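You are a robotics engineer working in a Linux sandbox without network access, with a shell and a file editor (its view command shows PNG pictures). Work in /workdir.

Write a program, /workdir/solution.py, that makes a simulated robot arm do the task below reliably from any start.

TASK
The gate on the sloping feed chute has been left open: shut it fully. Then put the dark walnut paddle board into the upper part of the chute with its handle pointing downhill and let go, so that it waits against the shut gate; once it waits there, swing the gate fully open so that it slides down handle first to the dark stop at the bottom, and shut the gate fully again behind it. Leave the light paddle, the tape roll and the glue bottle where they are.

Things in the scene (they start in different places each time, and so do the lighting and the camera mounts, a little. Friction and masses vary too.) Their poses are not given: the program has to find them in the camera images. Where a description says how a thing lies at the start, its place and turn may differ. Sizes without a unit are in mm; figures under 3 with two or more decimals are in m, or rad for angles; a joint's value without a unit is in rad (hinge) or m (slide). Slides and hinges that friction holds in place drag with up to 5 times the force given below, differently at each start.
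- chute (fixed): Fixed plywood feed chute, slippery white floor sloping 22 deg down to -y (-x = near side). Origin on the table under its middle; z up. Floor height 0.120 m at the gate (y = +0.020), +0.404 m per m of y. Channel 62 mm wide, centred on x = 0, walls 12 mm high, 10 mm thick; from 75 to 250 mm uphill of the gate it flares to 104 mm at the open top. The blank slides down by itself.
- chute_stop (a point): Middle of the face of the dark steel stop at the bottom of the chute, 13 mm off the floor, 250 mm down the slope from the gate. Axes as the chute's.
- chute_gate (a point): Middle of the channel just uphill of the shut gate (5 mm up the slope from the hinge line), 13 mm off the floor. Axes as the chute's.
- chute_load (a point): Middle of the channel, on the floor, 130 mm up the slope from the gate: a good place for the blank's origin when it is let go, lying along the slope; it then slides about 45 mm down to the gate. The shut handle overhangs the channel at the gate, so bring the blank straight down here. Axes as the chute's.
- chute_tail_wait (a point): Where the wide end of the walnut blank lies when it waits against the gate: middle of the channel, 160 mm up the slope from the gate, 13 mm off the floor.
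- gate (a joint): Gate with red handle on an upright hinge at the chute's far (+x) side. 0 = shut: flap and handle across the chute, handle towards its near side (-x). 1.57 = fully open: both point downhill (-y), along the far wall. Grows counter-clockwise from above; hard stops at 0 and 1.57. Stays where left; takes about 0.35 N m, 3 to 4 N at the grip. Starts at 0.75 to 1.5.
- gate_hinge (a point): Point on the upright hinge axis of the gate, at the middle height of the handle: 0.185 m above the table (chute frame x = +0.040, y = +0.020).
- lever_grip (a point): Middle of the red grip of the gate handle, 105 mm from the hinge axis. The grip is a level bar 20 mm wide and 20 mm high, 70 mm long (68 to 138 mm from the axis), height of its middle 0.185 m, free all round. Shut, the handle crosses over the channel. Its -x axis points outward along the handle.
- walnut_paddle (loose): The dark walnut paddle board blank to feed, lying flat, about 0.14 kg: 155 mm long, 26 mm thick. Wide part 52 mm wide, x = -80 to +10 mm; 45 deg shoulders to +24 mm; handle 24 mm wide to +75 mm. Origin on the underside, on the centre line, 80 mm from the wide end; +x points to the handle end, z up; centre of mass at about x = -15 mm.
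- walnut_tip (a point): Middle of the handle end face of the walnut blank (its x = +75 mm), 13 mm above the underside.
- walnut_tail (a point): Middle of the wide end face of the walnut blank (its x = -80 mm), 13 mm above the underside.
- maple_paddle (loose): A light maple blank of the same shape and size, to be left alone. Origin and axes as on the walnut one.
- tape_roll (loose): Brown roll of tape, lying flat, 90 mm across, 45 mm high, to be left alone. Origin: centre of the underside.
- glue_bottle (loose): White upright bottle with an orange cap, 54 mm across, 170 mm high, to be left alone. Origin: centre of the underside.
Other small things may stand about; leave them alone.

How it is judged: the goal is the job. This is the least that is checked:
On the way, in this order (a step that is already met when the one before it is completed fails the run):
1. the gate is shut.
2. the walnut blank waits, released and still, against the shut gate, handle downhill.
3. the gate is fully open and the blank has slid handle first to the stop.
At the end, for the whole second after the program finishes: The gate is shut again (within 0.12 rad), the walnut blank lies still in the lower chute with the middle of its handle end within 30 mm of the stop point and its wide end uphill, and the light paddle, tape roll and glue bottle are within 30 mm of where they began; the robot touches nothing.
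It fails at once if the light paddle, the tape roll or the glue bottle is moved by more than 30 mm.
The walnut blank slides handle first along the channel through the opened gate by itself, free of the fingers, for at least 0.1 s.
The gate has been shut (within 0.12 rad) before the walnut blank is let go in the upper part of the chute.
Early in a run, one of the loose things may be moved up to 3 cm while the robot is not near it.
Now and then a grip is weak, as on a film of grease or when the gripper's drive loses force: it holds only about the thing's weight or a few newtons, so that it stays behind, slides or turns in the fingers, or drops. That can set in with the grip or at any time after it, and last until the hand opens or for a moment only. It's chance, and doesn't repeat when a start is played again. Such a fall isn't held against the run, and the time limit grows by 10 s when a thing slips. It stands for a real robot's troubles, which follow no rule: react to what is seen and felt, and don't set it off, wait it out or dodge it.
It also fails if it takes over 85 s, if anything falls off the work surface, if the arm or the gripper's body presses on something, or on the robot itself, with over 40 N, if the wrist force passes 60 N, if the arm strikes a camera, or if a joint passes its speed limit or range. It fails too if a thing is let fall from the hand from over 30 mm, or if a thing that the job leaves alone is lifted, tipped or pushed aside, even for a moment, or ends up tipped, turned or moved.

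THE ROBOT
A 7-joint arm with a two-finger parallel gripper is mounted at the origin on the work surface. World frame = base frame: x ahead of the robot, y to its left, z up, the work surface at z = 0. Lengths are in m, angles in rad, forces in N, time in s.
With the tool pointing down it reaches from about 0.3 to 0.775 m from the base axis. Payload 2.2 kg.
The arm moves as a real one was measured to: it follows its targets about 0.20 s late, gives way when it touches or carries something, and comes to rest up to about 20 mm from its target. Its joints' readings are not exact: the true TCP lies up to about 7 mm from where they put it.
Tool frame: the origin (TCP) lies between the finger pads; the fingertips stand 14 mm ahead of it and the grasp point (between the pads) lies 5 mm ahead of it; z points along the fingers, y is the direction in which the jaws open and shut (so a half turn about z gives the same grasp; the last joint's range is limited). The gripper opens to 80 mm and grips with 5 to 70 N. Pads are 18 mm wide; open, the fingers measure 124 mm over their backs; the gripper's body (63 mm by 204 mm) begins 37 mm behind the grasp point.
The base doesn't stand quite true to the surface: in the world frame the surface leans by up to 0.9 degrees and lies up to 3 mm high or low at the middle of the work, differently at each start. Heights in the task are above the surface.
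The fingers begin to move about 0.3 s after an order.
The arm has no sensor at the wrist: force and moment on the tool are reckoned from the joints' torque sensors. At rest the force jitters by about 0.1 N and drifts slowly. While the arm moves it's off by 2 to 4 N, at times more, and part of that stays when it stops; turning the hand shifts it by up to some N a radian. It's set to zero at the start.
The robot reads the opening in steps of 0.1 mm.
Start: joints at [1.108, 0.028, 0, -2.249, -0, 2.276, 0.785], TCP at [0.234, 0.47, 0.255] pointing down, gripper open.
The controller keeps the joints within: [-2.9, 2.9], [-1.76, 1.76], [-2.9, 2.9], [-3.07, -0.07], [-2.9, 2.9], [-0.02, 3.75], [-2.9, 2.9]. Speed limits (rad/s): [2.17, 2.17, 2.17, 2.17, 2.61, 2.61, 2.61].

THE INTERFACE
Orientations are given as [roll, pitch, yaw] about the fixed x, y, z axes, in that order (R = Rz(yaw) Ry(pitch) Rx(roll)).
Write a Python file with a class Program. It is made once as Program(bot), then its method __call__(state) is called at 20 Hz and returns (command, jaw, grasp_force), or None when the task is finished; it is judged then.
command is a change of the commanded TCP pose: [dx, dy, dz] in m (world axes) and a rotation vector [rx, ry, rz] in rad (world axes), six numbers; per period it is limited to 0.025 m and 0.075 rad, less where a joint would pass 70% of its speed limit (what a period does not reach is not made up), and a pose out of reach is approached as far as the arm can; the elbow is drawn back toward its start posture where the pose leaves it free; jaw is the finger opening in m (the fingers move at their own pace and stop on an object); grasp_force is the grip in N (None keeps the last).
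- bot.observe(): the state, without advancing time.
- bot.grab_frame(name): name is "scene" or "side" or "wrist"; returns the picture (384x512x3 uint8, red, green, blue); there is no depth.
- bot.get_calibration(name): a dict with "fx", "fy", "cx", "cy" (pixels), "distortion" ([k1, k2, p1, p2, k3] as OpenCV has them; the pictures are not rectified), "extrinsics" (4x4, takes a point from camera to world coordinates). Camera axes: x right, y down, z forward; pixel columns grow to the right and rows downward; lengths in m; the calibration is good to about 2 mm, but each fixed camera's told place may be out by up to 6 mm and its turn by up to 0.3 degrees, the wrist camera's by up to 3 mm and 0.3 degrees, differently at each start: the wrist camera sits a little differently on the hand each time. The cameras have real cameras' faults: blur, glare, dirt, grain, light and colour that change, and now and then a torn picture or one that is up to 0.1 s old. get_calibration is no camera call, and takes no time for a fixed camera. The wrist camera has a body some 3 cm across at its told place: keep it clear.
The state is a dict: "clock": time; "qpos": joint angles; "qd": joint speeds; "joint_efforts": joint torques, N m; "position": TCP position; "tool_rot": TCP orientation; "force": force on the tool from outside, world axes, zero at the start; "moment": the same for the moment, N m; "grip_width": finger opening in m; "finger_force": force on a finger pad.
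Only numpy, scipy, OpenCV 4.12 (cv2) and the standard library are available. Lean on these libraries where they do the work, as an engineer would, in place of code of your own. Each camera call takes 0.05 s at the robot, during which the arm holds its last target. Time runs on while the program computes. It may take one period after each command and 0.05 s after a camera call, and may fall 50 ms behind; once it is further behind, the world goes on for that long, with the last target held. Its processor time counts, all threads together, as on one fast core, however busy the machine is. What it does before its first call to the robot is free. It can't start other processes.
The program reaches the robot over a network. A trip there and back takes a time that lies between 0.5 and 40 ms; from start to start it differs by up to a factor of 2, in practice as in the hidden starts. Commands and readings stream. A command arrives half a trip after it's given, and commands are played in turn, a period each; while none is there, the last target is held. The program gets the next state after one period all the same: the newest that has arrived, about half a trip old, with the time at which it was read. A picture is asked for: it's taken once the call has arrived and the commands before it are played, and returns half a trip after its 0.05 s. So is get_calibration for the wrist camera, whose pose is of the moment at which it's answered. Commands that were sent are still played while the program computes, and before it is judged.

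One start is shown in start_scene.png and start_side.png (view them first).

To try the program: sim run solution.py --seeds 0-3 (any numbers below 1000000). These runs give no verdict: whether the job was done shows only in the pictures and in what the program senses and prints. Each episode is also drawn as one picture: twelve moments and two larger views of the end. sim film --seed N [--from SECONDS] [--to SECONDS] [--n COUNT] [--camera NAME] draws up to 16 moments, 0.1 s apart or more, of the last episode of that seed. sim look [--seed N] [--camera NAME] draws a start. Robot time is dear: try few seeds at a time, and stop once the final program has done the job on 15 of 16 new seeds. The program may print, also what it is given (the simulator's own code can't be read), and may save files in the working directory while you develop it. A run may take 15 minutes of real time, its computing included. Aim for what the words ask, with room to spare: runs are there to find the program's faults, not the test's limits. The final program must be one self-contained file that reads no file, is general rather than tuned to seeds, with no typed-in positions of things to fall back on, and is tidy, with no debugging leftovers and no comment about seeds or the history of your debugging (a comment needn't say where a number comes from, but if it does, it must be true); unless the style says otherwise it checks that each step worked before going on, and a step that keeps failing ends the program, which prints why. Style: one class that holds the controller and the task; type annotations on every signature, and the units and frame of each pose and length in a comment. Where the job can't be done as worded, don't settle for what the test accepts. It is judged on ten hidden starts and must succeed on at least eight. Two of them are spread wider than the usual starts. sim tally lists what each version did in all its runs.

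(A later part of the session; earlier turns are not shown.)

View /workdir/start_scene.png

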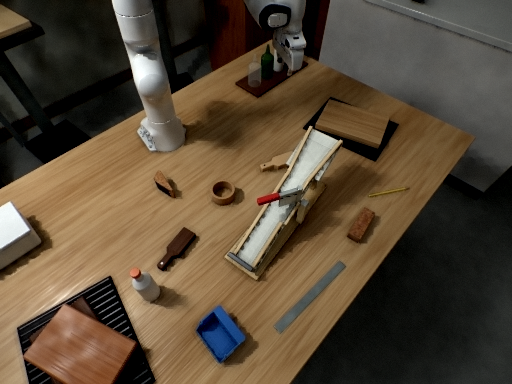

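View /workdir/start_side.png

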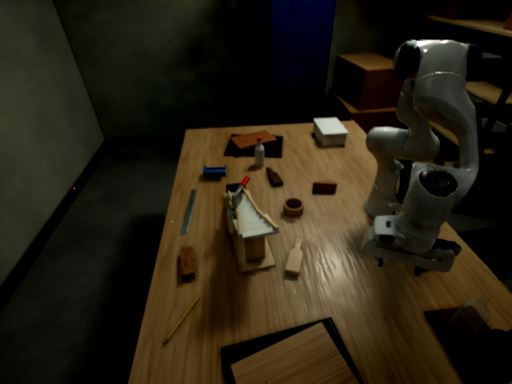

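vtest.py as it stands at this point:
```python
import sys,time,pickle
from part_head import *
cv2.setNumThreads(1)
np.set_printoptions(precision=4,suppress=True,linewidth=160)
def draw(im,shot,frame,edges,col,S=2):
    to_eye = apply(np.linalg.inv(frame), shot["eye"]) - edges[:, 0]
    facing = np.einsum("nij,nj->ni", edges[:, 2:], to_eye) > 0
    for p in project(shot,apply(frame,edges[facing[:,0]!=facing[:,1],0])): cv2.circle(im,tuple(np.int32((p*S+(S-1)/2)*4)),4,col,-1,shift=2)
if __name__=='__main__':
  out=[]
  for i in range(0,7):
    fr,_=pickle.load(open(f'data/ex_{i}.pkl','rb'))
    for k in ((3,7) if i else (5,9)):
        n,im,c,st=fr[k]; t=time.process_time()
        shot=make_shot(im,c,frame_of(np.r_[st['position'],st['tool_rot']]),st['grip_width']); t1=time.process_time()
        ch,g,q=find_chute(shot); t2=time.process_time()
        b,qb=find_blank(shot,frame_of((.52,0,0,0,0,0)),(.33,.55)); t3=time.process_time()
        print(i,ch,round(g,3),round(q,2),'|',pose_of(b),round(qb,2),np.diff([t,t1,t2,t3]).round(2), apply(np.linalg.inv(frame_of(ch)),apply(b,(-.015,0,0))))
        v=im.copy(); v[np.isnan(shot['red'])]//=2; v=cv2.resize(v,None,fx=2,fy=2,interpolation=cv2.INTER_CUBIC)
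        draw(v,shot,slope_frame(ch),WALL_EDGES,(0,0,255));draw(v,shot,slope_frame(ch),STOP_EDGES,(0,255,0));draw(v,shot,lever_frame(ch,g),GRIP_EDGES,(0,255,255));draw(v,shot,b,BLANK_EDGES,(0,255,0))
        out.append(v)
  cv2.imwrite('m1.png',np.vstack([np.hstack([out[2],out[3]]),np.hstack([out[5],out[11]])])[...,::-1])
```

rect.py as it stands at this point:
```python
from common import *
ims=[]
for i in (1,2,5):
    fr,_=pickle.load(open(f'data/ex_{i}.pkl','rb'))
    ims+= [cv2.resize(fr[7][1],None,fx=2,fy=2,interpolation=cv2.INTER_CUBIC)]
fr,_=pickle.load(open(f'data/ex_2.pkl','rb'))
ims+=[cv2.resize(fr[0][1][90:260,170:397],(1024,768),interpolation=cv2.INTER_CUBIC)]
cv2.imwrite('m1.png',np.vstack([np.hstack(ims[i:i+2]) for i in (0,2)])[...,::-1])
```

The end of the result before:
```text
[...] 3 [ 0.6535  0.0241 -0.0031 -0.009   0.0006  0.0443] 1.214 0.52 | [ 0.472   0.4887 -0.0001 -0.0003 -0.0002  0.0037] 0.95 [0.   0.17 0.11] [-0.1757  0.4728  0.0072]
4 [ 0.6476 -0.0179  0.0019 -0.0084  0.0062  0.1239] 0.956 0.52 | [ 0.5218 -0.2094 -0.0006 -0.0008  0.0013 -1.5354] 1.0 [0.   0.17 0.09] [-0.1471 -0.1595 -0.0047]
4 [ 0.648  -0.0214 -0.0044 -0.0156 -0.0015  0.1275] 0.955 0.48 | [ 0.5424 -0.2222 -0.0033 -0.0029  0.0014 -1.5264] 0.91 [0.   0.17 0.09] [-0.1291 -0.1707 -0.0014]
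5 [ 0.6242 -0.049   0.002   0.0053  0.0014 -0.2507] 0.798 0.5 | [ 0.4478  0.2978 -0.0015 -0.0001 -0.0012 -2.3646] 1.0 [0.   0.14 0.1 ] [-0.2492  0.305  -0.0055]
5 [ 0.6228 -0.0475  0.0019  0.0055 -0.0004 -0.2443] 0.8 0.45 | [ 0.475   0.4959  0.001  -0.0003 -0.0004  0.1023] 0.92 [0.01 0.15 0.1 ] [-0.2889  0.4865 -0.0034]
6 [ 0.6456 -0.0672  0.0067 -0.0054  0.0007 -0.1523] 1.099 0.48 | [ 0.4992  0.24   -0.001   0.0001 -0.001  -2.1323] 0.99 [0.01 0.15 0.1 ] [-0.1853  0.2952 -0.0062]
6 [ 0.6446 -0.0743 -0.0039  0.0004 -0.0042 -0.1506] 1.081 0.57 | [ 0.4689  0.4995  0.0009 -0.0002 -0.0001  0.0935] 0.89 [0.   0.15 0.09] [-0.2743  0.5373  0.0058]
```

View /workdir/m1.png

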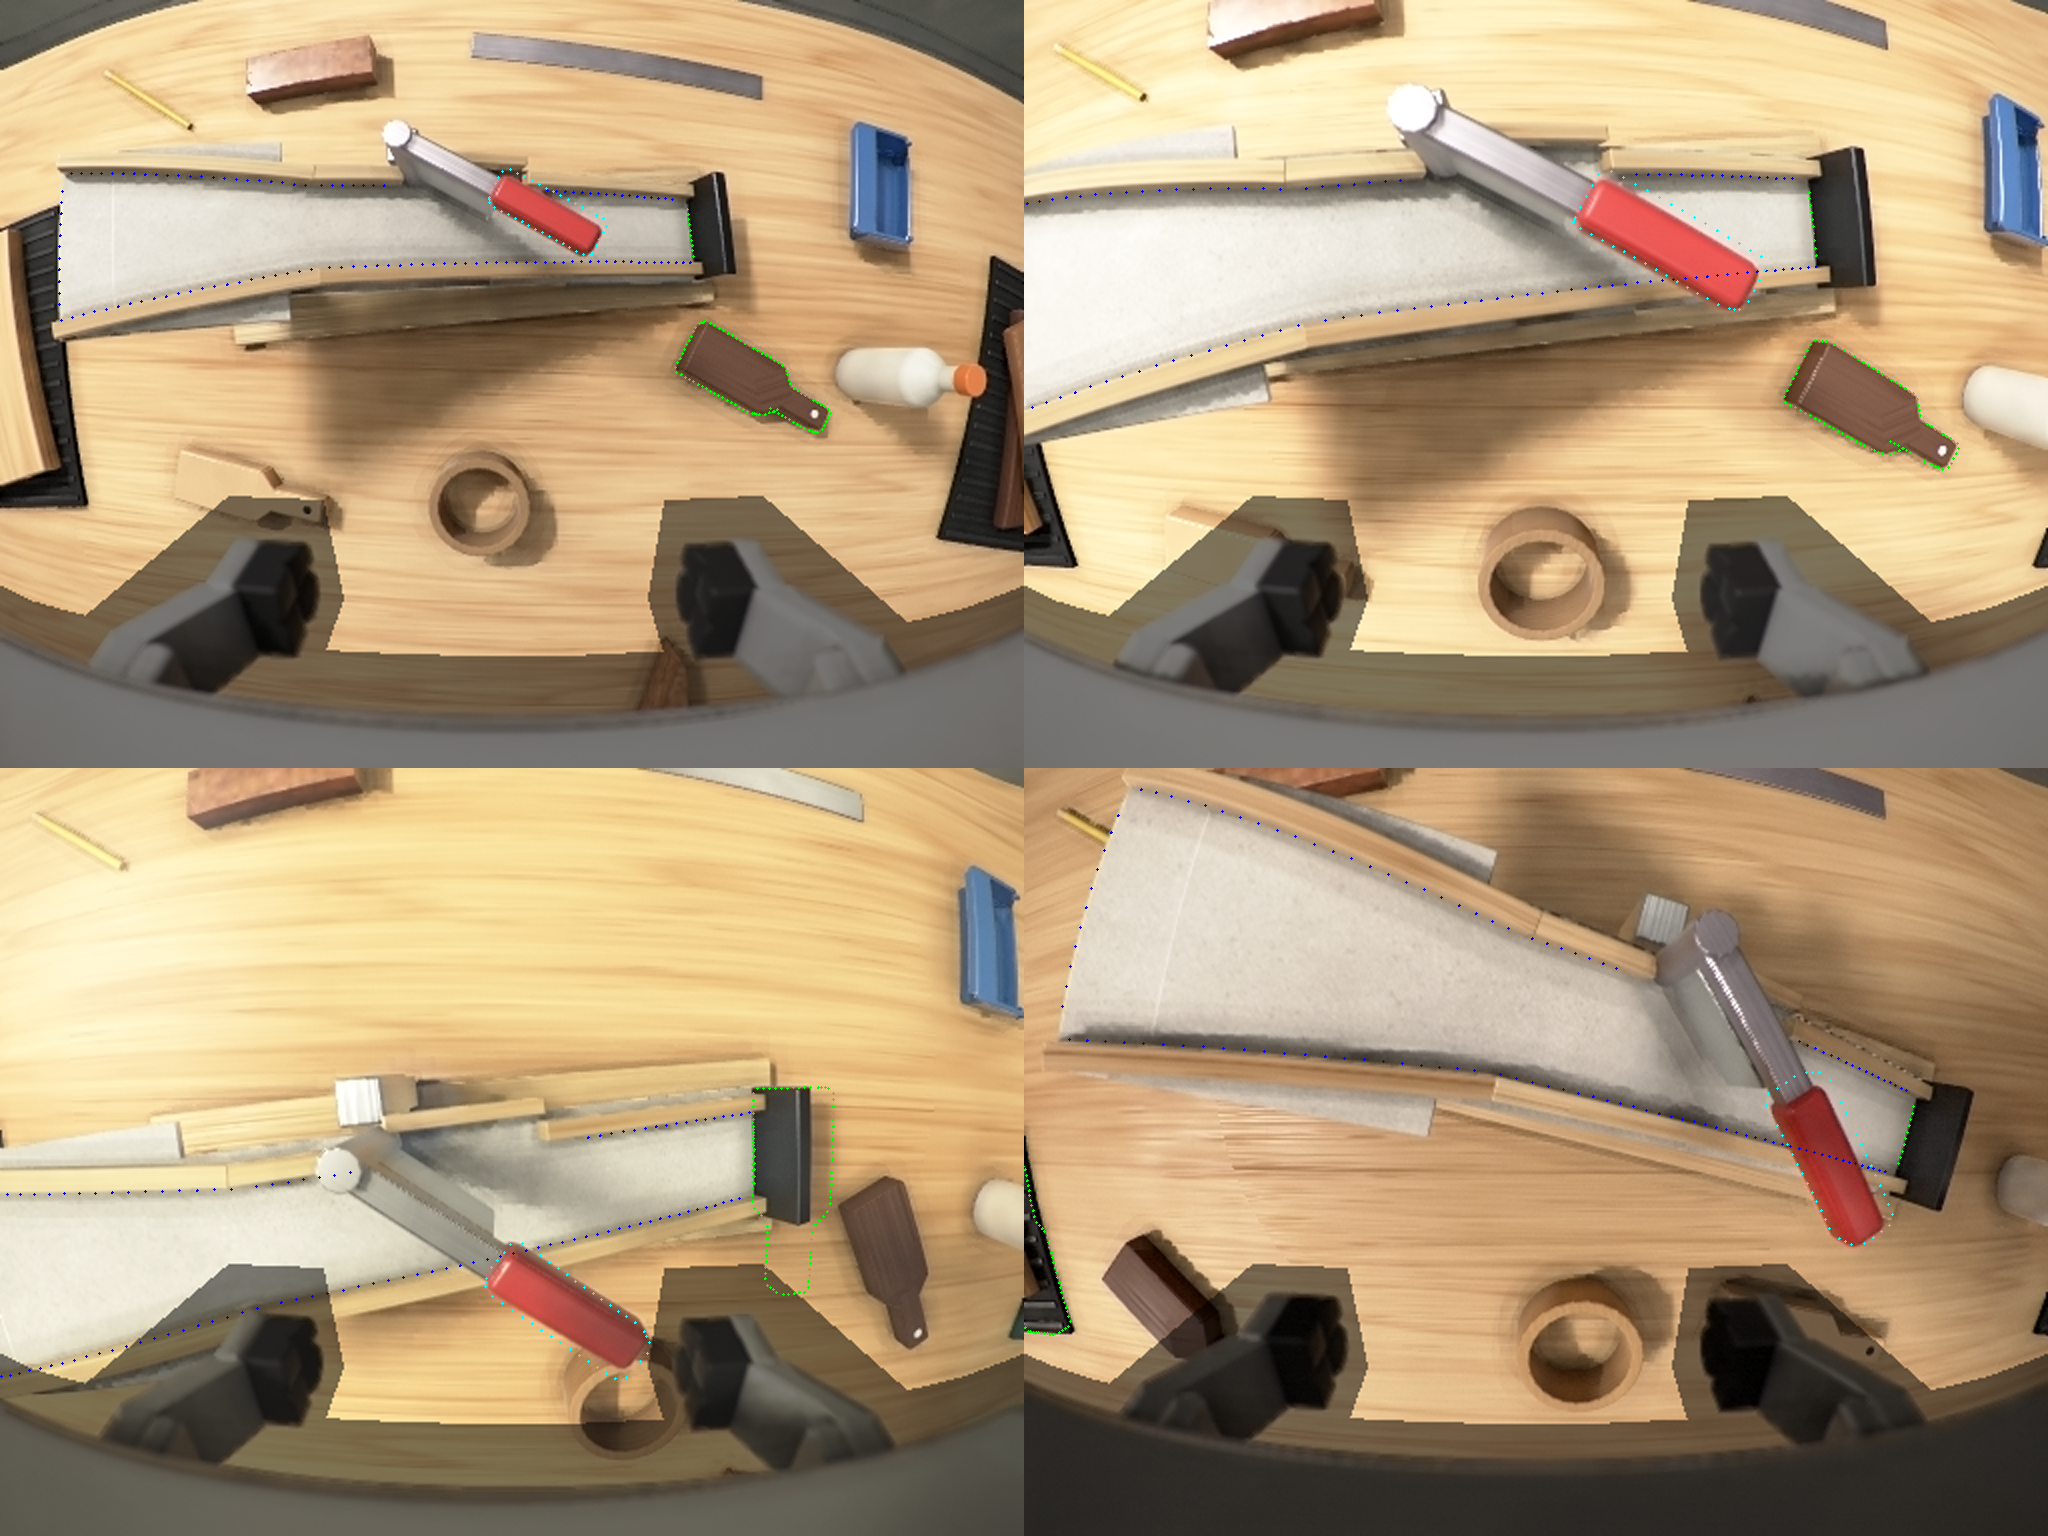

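```bash
cd /workdir; mkdir -p looks; time (for s in $(seq 100 179); do f=$(sim look --seed $s --camera scene | cut -d' ' -f2); mv $f looks/s$s.png; done)
cat > stats.py <<'E'
from vtest import *
import glob
fr,_=pickle.load(open('data/ex_1.pkl','rb'))
cs=[pickle.load(open(f'data/ex_{i}.pkl','rb'))[0][0][2] for i in range(7)]
for c in cs: print(pose_of(c['extrinsics']),c['fx'])
c=dict(cs[0]); c['extrinsics']=frame_of(np.mean([pose_of(c['extrinsics']) for c in cs],0))
tool=frame_of((5,5,5,0,0,0))
out=[]
for f in sorted(glob.glob('looks/*.png')):
    im=cv2.imread(f)[...,::-1].copy()
    im=np.clip(im*(150/np.median(im[150:300,100:350,1])),0,255).astype(np.uint8)
    shot=make_shot(im,c,tool,.08)
    x,y=np.meshgrid(np.arange(.2,.85,.0025),np.arange(.5,-.55,-.0025))
    px=project(shot,np.dstack([x,y,0*x+.02])).astype(np.float32)
    v=cv2.remap(im,px,None,cv2.INTER_LINEAR)
    b,qb=find_blank(shot,frame_of((.48,0,0,0,0,0)),(.18,.40))
    h=apply(b,[(-.015+a*.032,s*.102,0) for a,s in((1,1),(1,-1),(-1,-1),(-1,1))])
    cv2.polylines(v,[np.int32(np.c_[(h[:,0]-.2)/.0025,(.5-h[:,1])/.0025])],True,(0,255,0))
    cv2.putText(v,f[7:10],(5,20),0,.6,(0,0,255),2)
    out.append(v); print(f[7:10],pose_of(b)[[0,1,5]],round(qb,2))
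for k in (0,1): cv2.imwrite(f'm{k+1}.png',np.vstack([np.hstack(out[40*k+i:40*k+i+10]) for i in range(0,40,10)])[...,::-1])
E
python3 stats.py | column -c 200
```

View /workdir/m1.png

View /workdir/m2.png

```text

real	2m31.411s
user	0m2.537s
sys	0m0.746s
bash: column: command not found
Exception ignored on flushing sys.stdout:
BrokenPipeError: [Errno 32] Broken pipe
```

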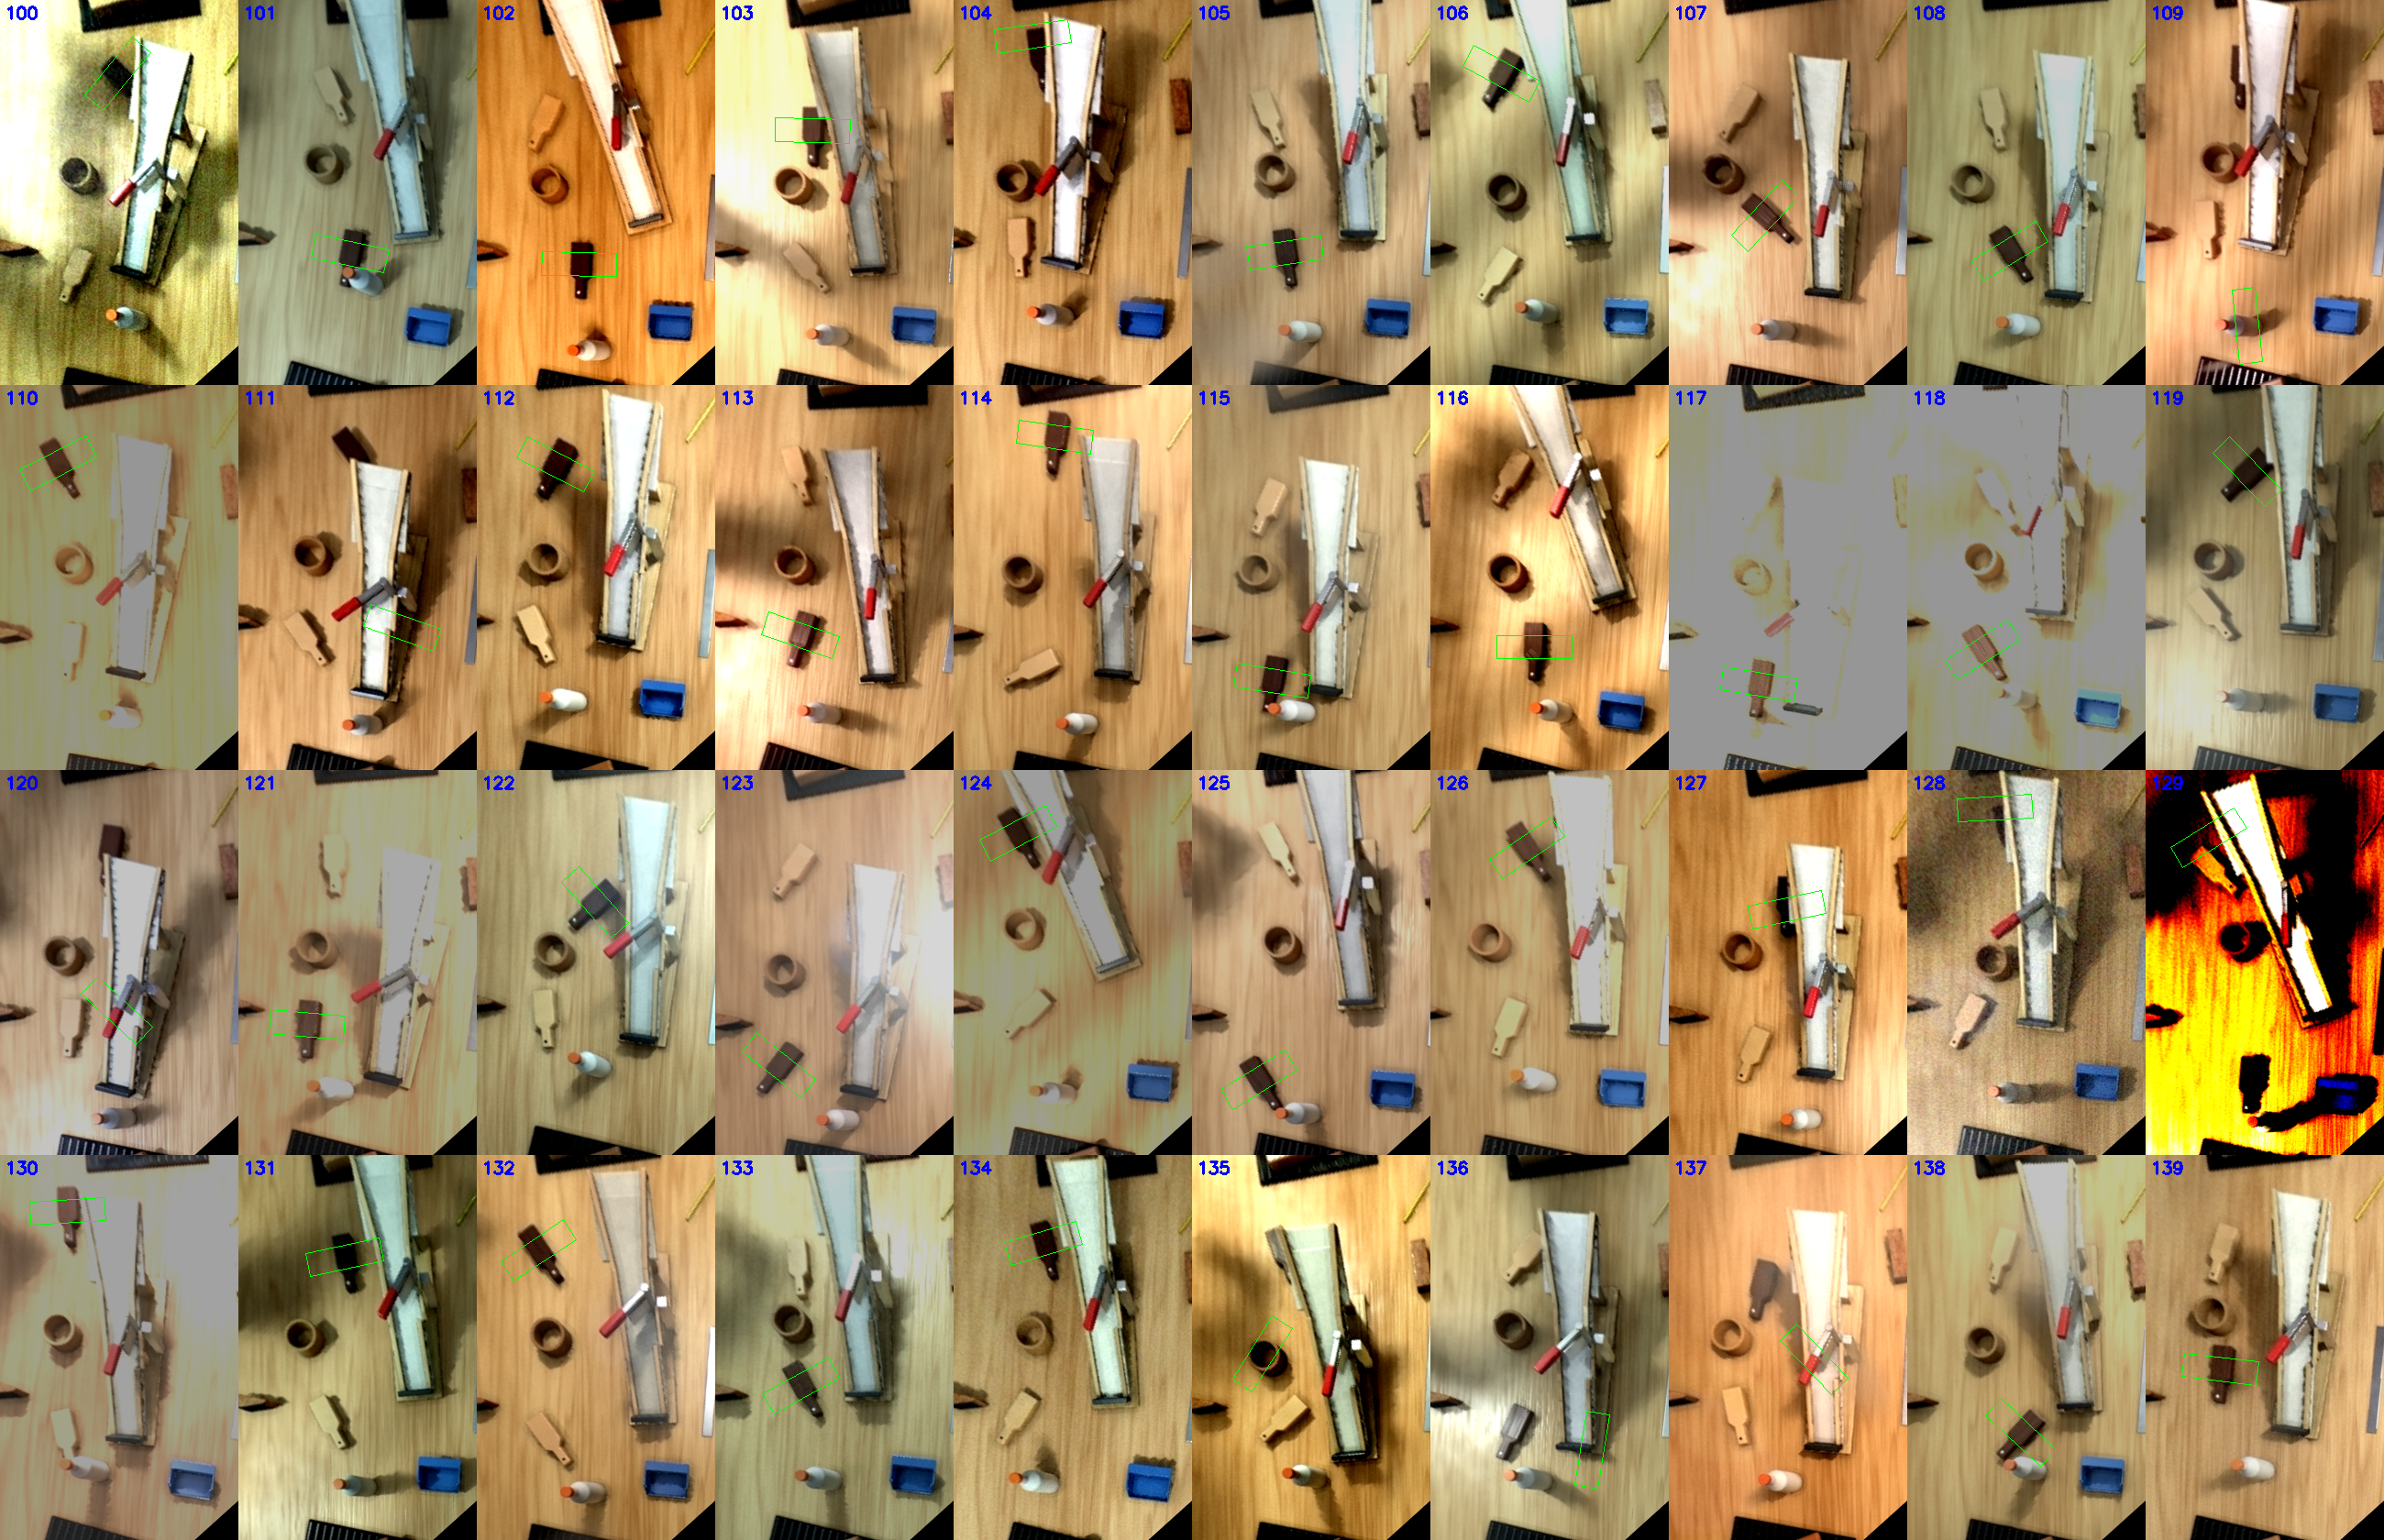

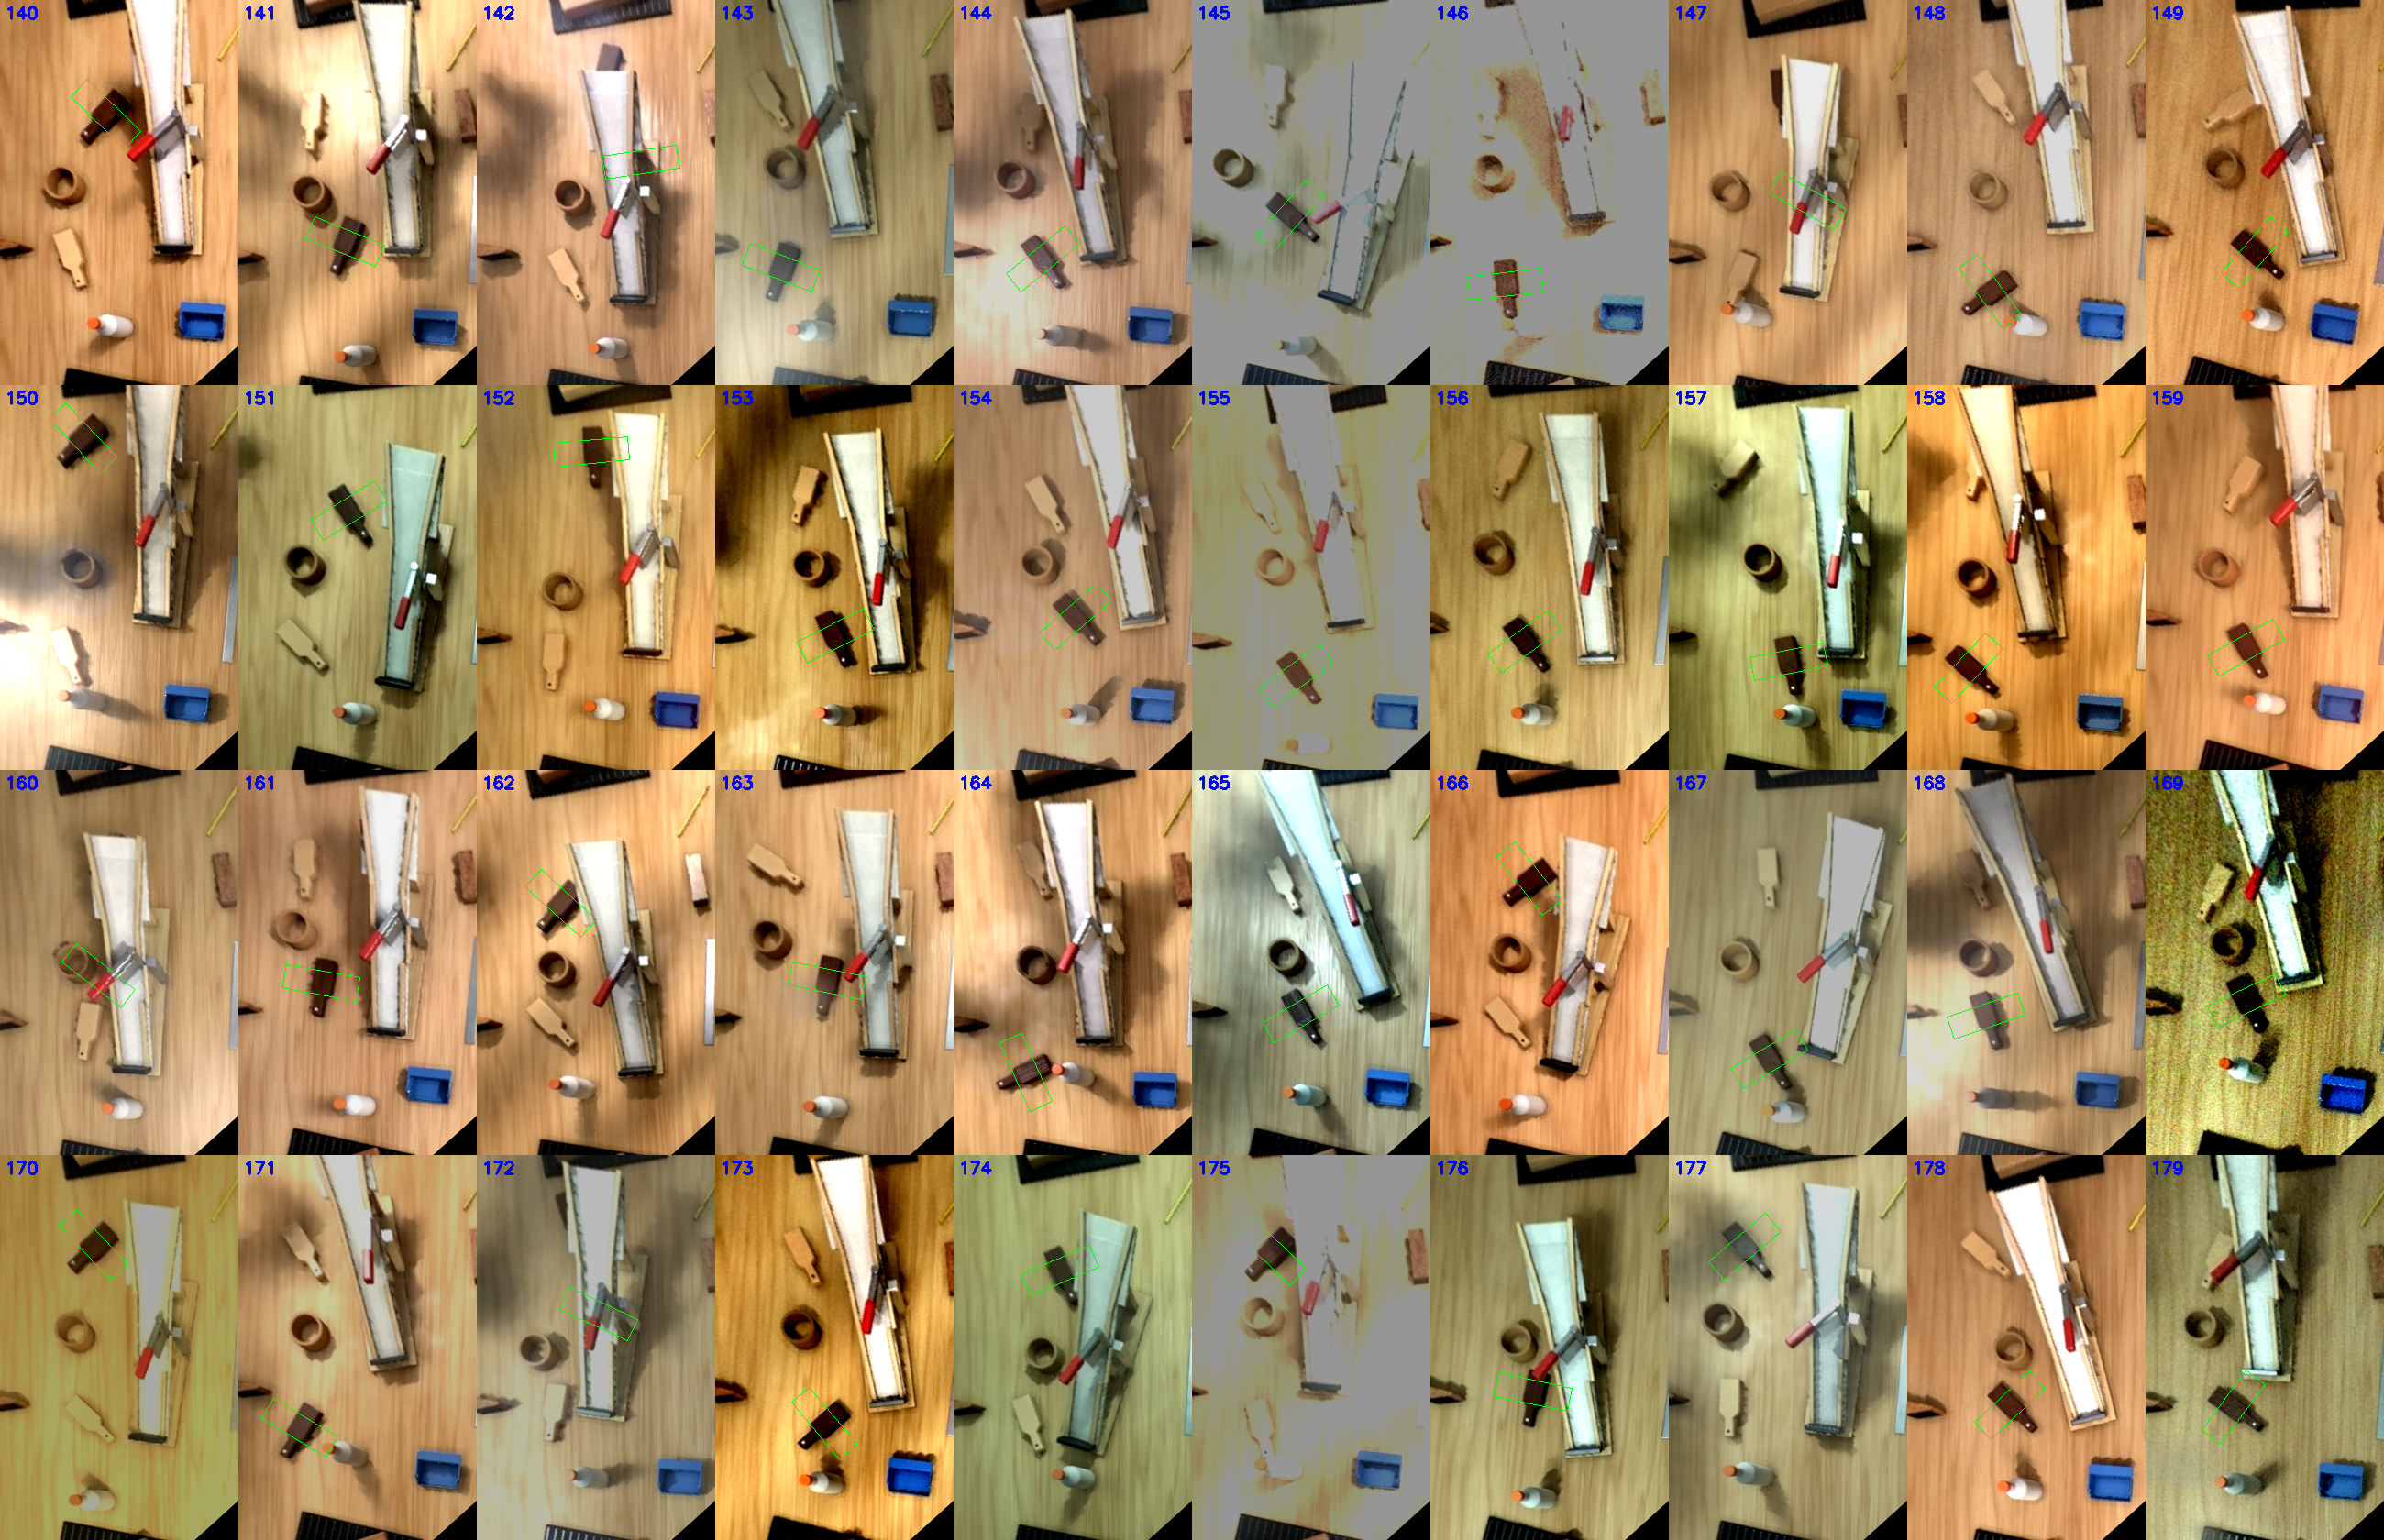

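```bash
cd /workdir; cat > stats.py <<'E'
from vtest import *
import glob
cs=[pickle.load(open(f'data/ex_{i}.pkl','rb'))[0][0][2] for i in range(7)]
for c in cs: print(pose_of(c['extrinsics']),c['fx'])
c=dict(cs[0]); c['extrinsics']=frame_of(np.mean([pose_of(c['extrinsics']) for c in cs],0))
tool=frame_of((5,5,5,0,0,0))
rows=[]
for f in sorted(glob.glob('looks/*.png')):
    im=cv2.imread(f)[...,::-1].copy()
    im=np.clip(im*max(1,150/np.median(im[150:300,100:350,1])),0,255).astype(np.uint8)
    shot=make_shot(im,c,tool,.08)
    b,qb=find_blank(shot,frame_of((.45,0,0,0,0,0)),(.11,.40))
    ch,g,q=find_chute(shot)
    ch,g,q=fit_chute(shot,ch,g,np.array([.02,.02,.002,.02,.02,.1,.1]))
    rel=np.linalg.inv(frame_of(ch))@b
    rows.append(f"{f[7:10]} chute {ch[[0,1,5]].round(2)} q {q:.2f} blank {pose_of(b)[[0,1,5]].round(2)} {qb:.2f} rel {apply(rel,(-.015,0,0))[:2].round(3)} {pose_of(rel)[5]+1.57:.2f}")
print('\n'.join(rows))
E
python3 stats.py
```

```text
[ 0.8972 -0.4431  0.9548 -2.5434 -0.0064  0.736 ] 304.576
[ 0.9014 -0.4485  0.9442 -2.553  -0.0103  0.7422] 304.576
[ 0.9137 -0.4387  0.9376 -2.5476  0.0035  0.7458] 304.576
[ 0.9213 -0.4168  0.943  -2.5174  0.0159  0.7587] 304.576
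[ 0.9111 -0.4558  0.9129 -2.5025  0.0036  0.7098] 304.576
[ 0.9035 -0.4594  0.9351 -2.5301 -0.0185  0.7244] 304.576
[ 0.9087 -0.4434  0.9456 -2.5258  0.0033  0.7194] 304.576
100 chute [ 0.63 -0.04 -0.31] q 0.76 blank [ 0.52  0.29 -1.04] 0.76 rel [-0.214  0.288] 0.84
101 chute [0.66 0.08 0.1 ] q 0.93 blank [ 0.5  -0.21 -1.78] 0.97 rel [-0.179 -0.254] -0.30
102 chute [ 0.67 -0.04 -2.86] q 0.73 blank [ 0.48 -0.24 -1.59] 0.90 rel [0.232 0.126] 2.84
103 chute [ 0.62 -0.02  0.06] q 0.81 blank [ 0.47  0.13 -1.59] 0.90 rel [-0.141  0.17 ] -0.08
104 chute [ 0.56 -0.   -0.23] q 0.86 blank [ 0.42  0.39 -1.42] 0.62 rel [-0.228  0.36 ] 0.37
105 chute [ 0.66  0.08 -0.02] q 0.86 blank [ 0.46 -0.2  -1.42] 1.00 rel [-0.203 -0.275] 0.17
106 chute [0.61 0.07 0.09] q 0.79 blank [ 0.39  0.29 -2.07] 0.95 rel [-0.192  0.246] -0.59
107 chute [ 0.65 -0.09 -0.09] q 0.81 blank [ 0.47 -0.1  -0.75] 0.99 rel [-0.189 -0.02 ] 0.91
108 chute [ 0.66 -0.08 -0.11] q 0.89 blank [ 0.49 -0.2  -1.02] 1.00 rel [-0.167 -0.125] 0.66
109 chute [ 0.57  0.05 -0.21] q 0.95 blank [ 0.49 -0.39  0.09] 0.63 rel [ 0.005 -0.447] 1.87
110 chute [ 0.59 -0.07 -0.26] q 0.63 blank [ 0.37  0.27 -1.09] 1.00 rel [-0.316  0.28 ] 0.74
111 chute [ 0.61 -0.12 -0.18] q 0.71 blank [0.48 0.35 2.33] 0.54 rel [-0.198  0.433] 4.08
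112 chute [ 0.63  0.01 -0.19] q 0.53 blank [ 0.41  0.27 -2.05] 0.97 rel [-0.259  0.223] -0.29
113 chute [ 0.65 -0.08  0.04] q 0.52 blank [ 0.43 -0.2  -1.9 ] 1.00 rel [-0.218 -0.093] -0.37
114 chute [ 0.66 -0.07 -0.09] q 0.97 blank [ 0.47  0.34 -1.71] 0.98 rel [-0.22   0.406] -0.06
115 chute [ 0.6  -0.11 -0.17] q 0.90 blank [ 0.42 -0.32 -1.72] 0.93 rel [-0.148 -0.223] 0.02
116 chute [0.63 0.13 0.31] q 0.86 blank [ 0.48 -0.23 -1.57] 0.95 rel [-0.247 -0.282] -0.32
117 chute [-0.03 -0.01 -0.06] q 0.00 blank [ 0.44 -0.33 -1.72] 1.00 rel [ 0.496 -0.276] -0.09
118 chute [ 0.61  0.09 -0.08] q 0.53 blank [ 0.41 -0.24 -1.  ] 0.98 rel [-0.182 -0.333] 0.65
119 chute [ 0.65  0.06 -0.07] q 0.86 blank [ 0.47  0.25 -2.37] 0.94 rel [-0.182  0.191] -0.73
120 chute [ 0.58 -0.15 -0.22] q 0.86 blank [ 0.52 -0.37  3.1 ] 0.59 rel [ 0.01  -0.216] -1.39
121 chute [ 0.65 -0.12 -0.23] q 0.92 blank [ 0.39 -0.21 -1.66] 0.99 rel [-0.243 -0.131] 0.14
122 chute [ 0.68 -0.01 -0.14] q 0.99 blank [ 0.51  0.13 -2.4 ] 0.99 rel [-0.177  0.129] -0.69
123 chute [ 0.65 -0.15 -0.2 ] q 0.86 blank [ 0.36 -0.32 -2.24] 1.00 rel [-0.235 -0.204] -0.46
124 chute [0.56 0.18 0.36] q 0.81 blank [ 0.38  0.31 -1.08] 0.98 rel [-0.122  0.205] 0.13
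125 chute [0.65 0.09 0.05] q 0.93 blank [ 0.39 -0.36 -1.02] 1.00 rel [-0.286 -0.417] 0.49
126 chute [ 0.66 -0.13  3.1 ] q 0.53 blank [ 0.47  0.27 -0.97] 0.96 rel [ 0.213 -0.41 ] 3.78
127 chute [ 0.63 -0.1  -0.11] q 0.92 blank [0.52 0.13 1.78] 0.73 rel [-0.134  0.208] 3.47
128 chute [ 0.59  0.03 -0.13] q 0.90 blank [0.44 0.41 1.63] 0.57 rel [-0.196  0.341] 3.33
129 chute [0.61 0.04 0.33] q 0.52 blank [ 0.38  0.3  -1.01] 0.91 rel [-0.134  0.336] 0.23
130 chute [ 0.57 -0.05 -0.09] q 0.79 blank [ 0.38  0.33 -1.51] 1.00 rel [-0.22   0.381] 0.15
131 chute [0.67 0.07 0.1 ] q 0.50 blank [ 0.49  0.21 -1.37] 0.97 rel [-0.165  0.169] 0.10
132 chute [0.67 0.01 0.04] q 0.97 blank [ 0.38  0.23 -0.98] 0.98 rel [-0.289  0.242] 0.55
133 chute [0.61 0.07 0.02] q 0.76 blank [ 0.44 -0.14 -1.07] 1.00 rel [-0.179 -0.192] 0.48
134 chute [0.62 0.05 0.06] q 0.86 blank [ 0.45  0.24 -1.29] 0.84 rel [-0.166  0.214] 0.22
135 chute [ 0.65 -0.24 -2.93] q 0.58 blank [ 0.44 -0.07 -0.53] 0.54 rel [ 0.185 -0.23 ] 3.97
136 chute [ 0.62 -0.07 -0.09] q 0.94 blank [ 0.46  0.02 -0.31] 0.65 rel [-0.187  0.081] 1.35
137 chute [ 0.64 -0.07 -0.11] q 0.73 blank [ 0.45  0.13 -1.84] 1.00 rel [-0.208  0.197] -0.16
138 chute [0.65 0.03 0.04] q 0.83 blank [ 0.5  -0.27 -2.32] 1.00 rel [-0.156 -0.286] -0.79
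139 chute [ 0.64 -0.03 -0.17] q 0.69 blank [ 0.4  -0.1  -1.69] 1.00 rel [-0.219 -0.092] 0.05
140 chute [ 0.67  0.05 -0.03] q 0.59 blank [ 0.48  0.18 -2.34] 0.94 rel [-0.185  0.129] -0.74
141 chute [ 0.66  0.04 -0.02] q 0.64 blank [ 0.49 -0.17 -1.95] 1.00 rel [-0.167 -0.199] -0.36
142 chute [ 0.62 -0.09 -0.02] q 0.94 blank [ 0.48 -0.07 -1.  ] 0.56 rel [-0.156  0.033] 0.59
143 chute [0.55 0.1  0.09] q 0.99 blank [ 0.37 -0.24 -1.93] 1.00 rel [-0.201 -0.317] -0.45
144 chute [0.58 0.02 0.12] q 0.93 blank [ 0.45 -0.22 -0.89] 0.87 rel [-0.159 -0.211] 0.56
145 chute [ 0.66 -0.09  0.04] q 0.32 blank [ 0.48 -0.1  -0.73] 0.99 rel [-0.19   0.009] 0.80
146 chute [0.59 0.12 0.14] q 0.65 blank [ 0.41 -0.29 -1.46] 0.99 rel [-0.245 -0.367] -0.03
147 chute [ 0.61 -0.08 -0.2 ] q 0.74 blank [ 0.49  0.26 -1.36] 0.55 rel [-0.191  0.325] 0.41
148 chute [0.63 0.11 0.04] q 0.95 blank [ 0.41 -0.3  -2.51] 1.00 rel [-0.22  -0.394] -0.99
149 chute [0.64 0.02 0.16] q 0.98 blank [ 0.51 -0.2  -0.73] 1.00 rel [-0.175 -0.185] 0.69
150 chute [ 0.66 -0.07  3.18] q 0.53 blank [ 0.42  0.35 -2.39] 0.97 rel [ 0.217 -0.436] 2.29
151 chute [ 0.68 -0.09 -0.2 ] q 0.69 blank [ 0.51  0.14 -1.02] 0.98 rel [-0.223  0.208] 0.75
152 chute [ 0.67 -0.01 -0.07] q 0.69 blank [ 0.51  0.3  -1.48] 0.98 rel [-0.181  0.319] 0.16
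153 chute [ 0.67 -0.05  0.08] q 0.52 blank [ 0.53 -0.2  -1.1 ] 0.82 rel [-0.15  -0.121] 0.39
154 chute [0.68 0.09 0.13] q 0.83 blank [ 0.54 -0.14 -0.85] 0.97 rel [-0.179 -0.196] 0.58
155 chute [0.59 0.06 0.15] q 0.62 blank [ 0.49 -0.3  -0.94] 0.99 rel [-0.156 -0.335] 0.48
156 chute [ 0.66 -0.02  0.02] q 0.90 blank [ 0.47 -0.21 -0.94] 1.00 rel [-0.203 -0.178] 0.60
157 chute [ 0.68 -0.   -0.03] q 0.83 blank [ 0.53 -0.27 -1.38] 0.97 rel [-0.14  -0.254] 0.23
158 chute [0.54 0.04 0.1 ] q 0.79 blank [ 0.38 -0.28 -0.75] 1.00 rel [-0.206 -0.293] 0.72
159 chute [ 0.65  0.1  -0.04] q 0.76 blank [ 0.48 -0.23 -1.06] 1.00 rel [-0.167 -0.327] 0.55
160 chute [ 0.58 -0.09 -0.06] q 0.74 blank [ 0.48 -0.05  0.91] 0.67 rel [-0.113  0.025] 2.55
161 chute [ 0.64  0.   -0.13] q 0.82 blank [ 0.42 -0.09 -1.75] 1.00 rel [-0.198 -0.112] -0.05
162 chute [ 0.62 -0.1   0.08] q 0.83 blank [ 0.42  0.12 -2.3 ] 0.84 rel [-0.176  0.254] -0.81
163 chute [ 0.66 -0.04 -0.05] q 0.97 blank [ 0.5  -0.09 -1.76] 1.00 rel [-0.158 -0.038] -0.14
164 chute [ 0.59 -0.02  0.01] q 0.93 blank [ 0.38 -0.33 -2.72] 0.92 rel [-0.199 -0.303] -1.16
165 chute [0.63 0.08 0.35] q 0.74 blank [ 0.5  -0.18 -1.04] 0.98 rel [-0.207 -0.183] 0.17
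166 chute [ 0.62 -0.09 -0.28] q 0.91 blank [ 0.46  0.19 -2.47] 0.87 rel [-0.227  0.241] -0.62
167 chute [ 0.68 -0.06 -0.31] q 0.91 blank [ 0.48 -0.3  -1.04] 0.99 rel [-0.125 -0.283] 0.84
168 chute [0.59 0.03 0.29] q 0.93 blank [ 0.42 -0.19 -1.24] 1.00 rel [-0.227 -0.143] 0.04
169 chute [0.56 0.14 0.13] q 0.69 blank [ 0.48 -0.14 -1.13] 0.87 rel [-0.119 -0.26 ] 0.31
170 chute [ 0.64 -0.05 -0.16] q 0.67 blank [ 0.44  0.25 -2.38] 1.00 rel [-0.236  0.275] -0.65
171 chute [0.58 0.16 0.15] q 0.71 blank [ 0.36 -0.26 -2.11] 0.99 rel [-0.273 -0.367] -0.69
172 chute [ 0.56  0.02 -0.2 ] q 0.67 blank [ 0.53  0.05 -2.01] 0.75 rel [-0.033  0.041] -0.24
173 chute [0.64 0.05 0.07] q 0.76 blank [ 0.49 -0.24 -2.44] 0.99 rel [-0.161 -0.269] -0.94
174 chute [ 0.61 -0.07 -0.3 ] q 0.97 blank [ 0.5   0.17 -1.17] 1.00 rel [-0.191  0.211] 0.70
175 chute [ 0.59 -0.06 -3.11] q 0.31 blank [ 0.41  0.23 -2.35] 0.95 rel [ 0.166 -0.306] 2.33
176 chute [ 0.61 -0.08  0.06] q 0.97 blank [ 0.48 -0.16 -1.77] 0.94 rel [-0.133 -0.057] -0.26
177 chute [ 0.66 -0.02 -0.14] q 0.93 blank [ 0.42  0.24 -0.87] 0.97 rel [-0.288  0.235] 0.84
178 chute [0.65 0.01 0.25] q 0.86 blank [ 0.49 -0.19 -0.81] 1.00 rel [-0.206 -0.144] 0.52
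179 chute [ 0.54  0.13 -0.06] q 0.88 blank [ 0.45 -0.2  -0.63] 0.99 rel [-0.082 -0.325] 1.00
```

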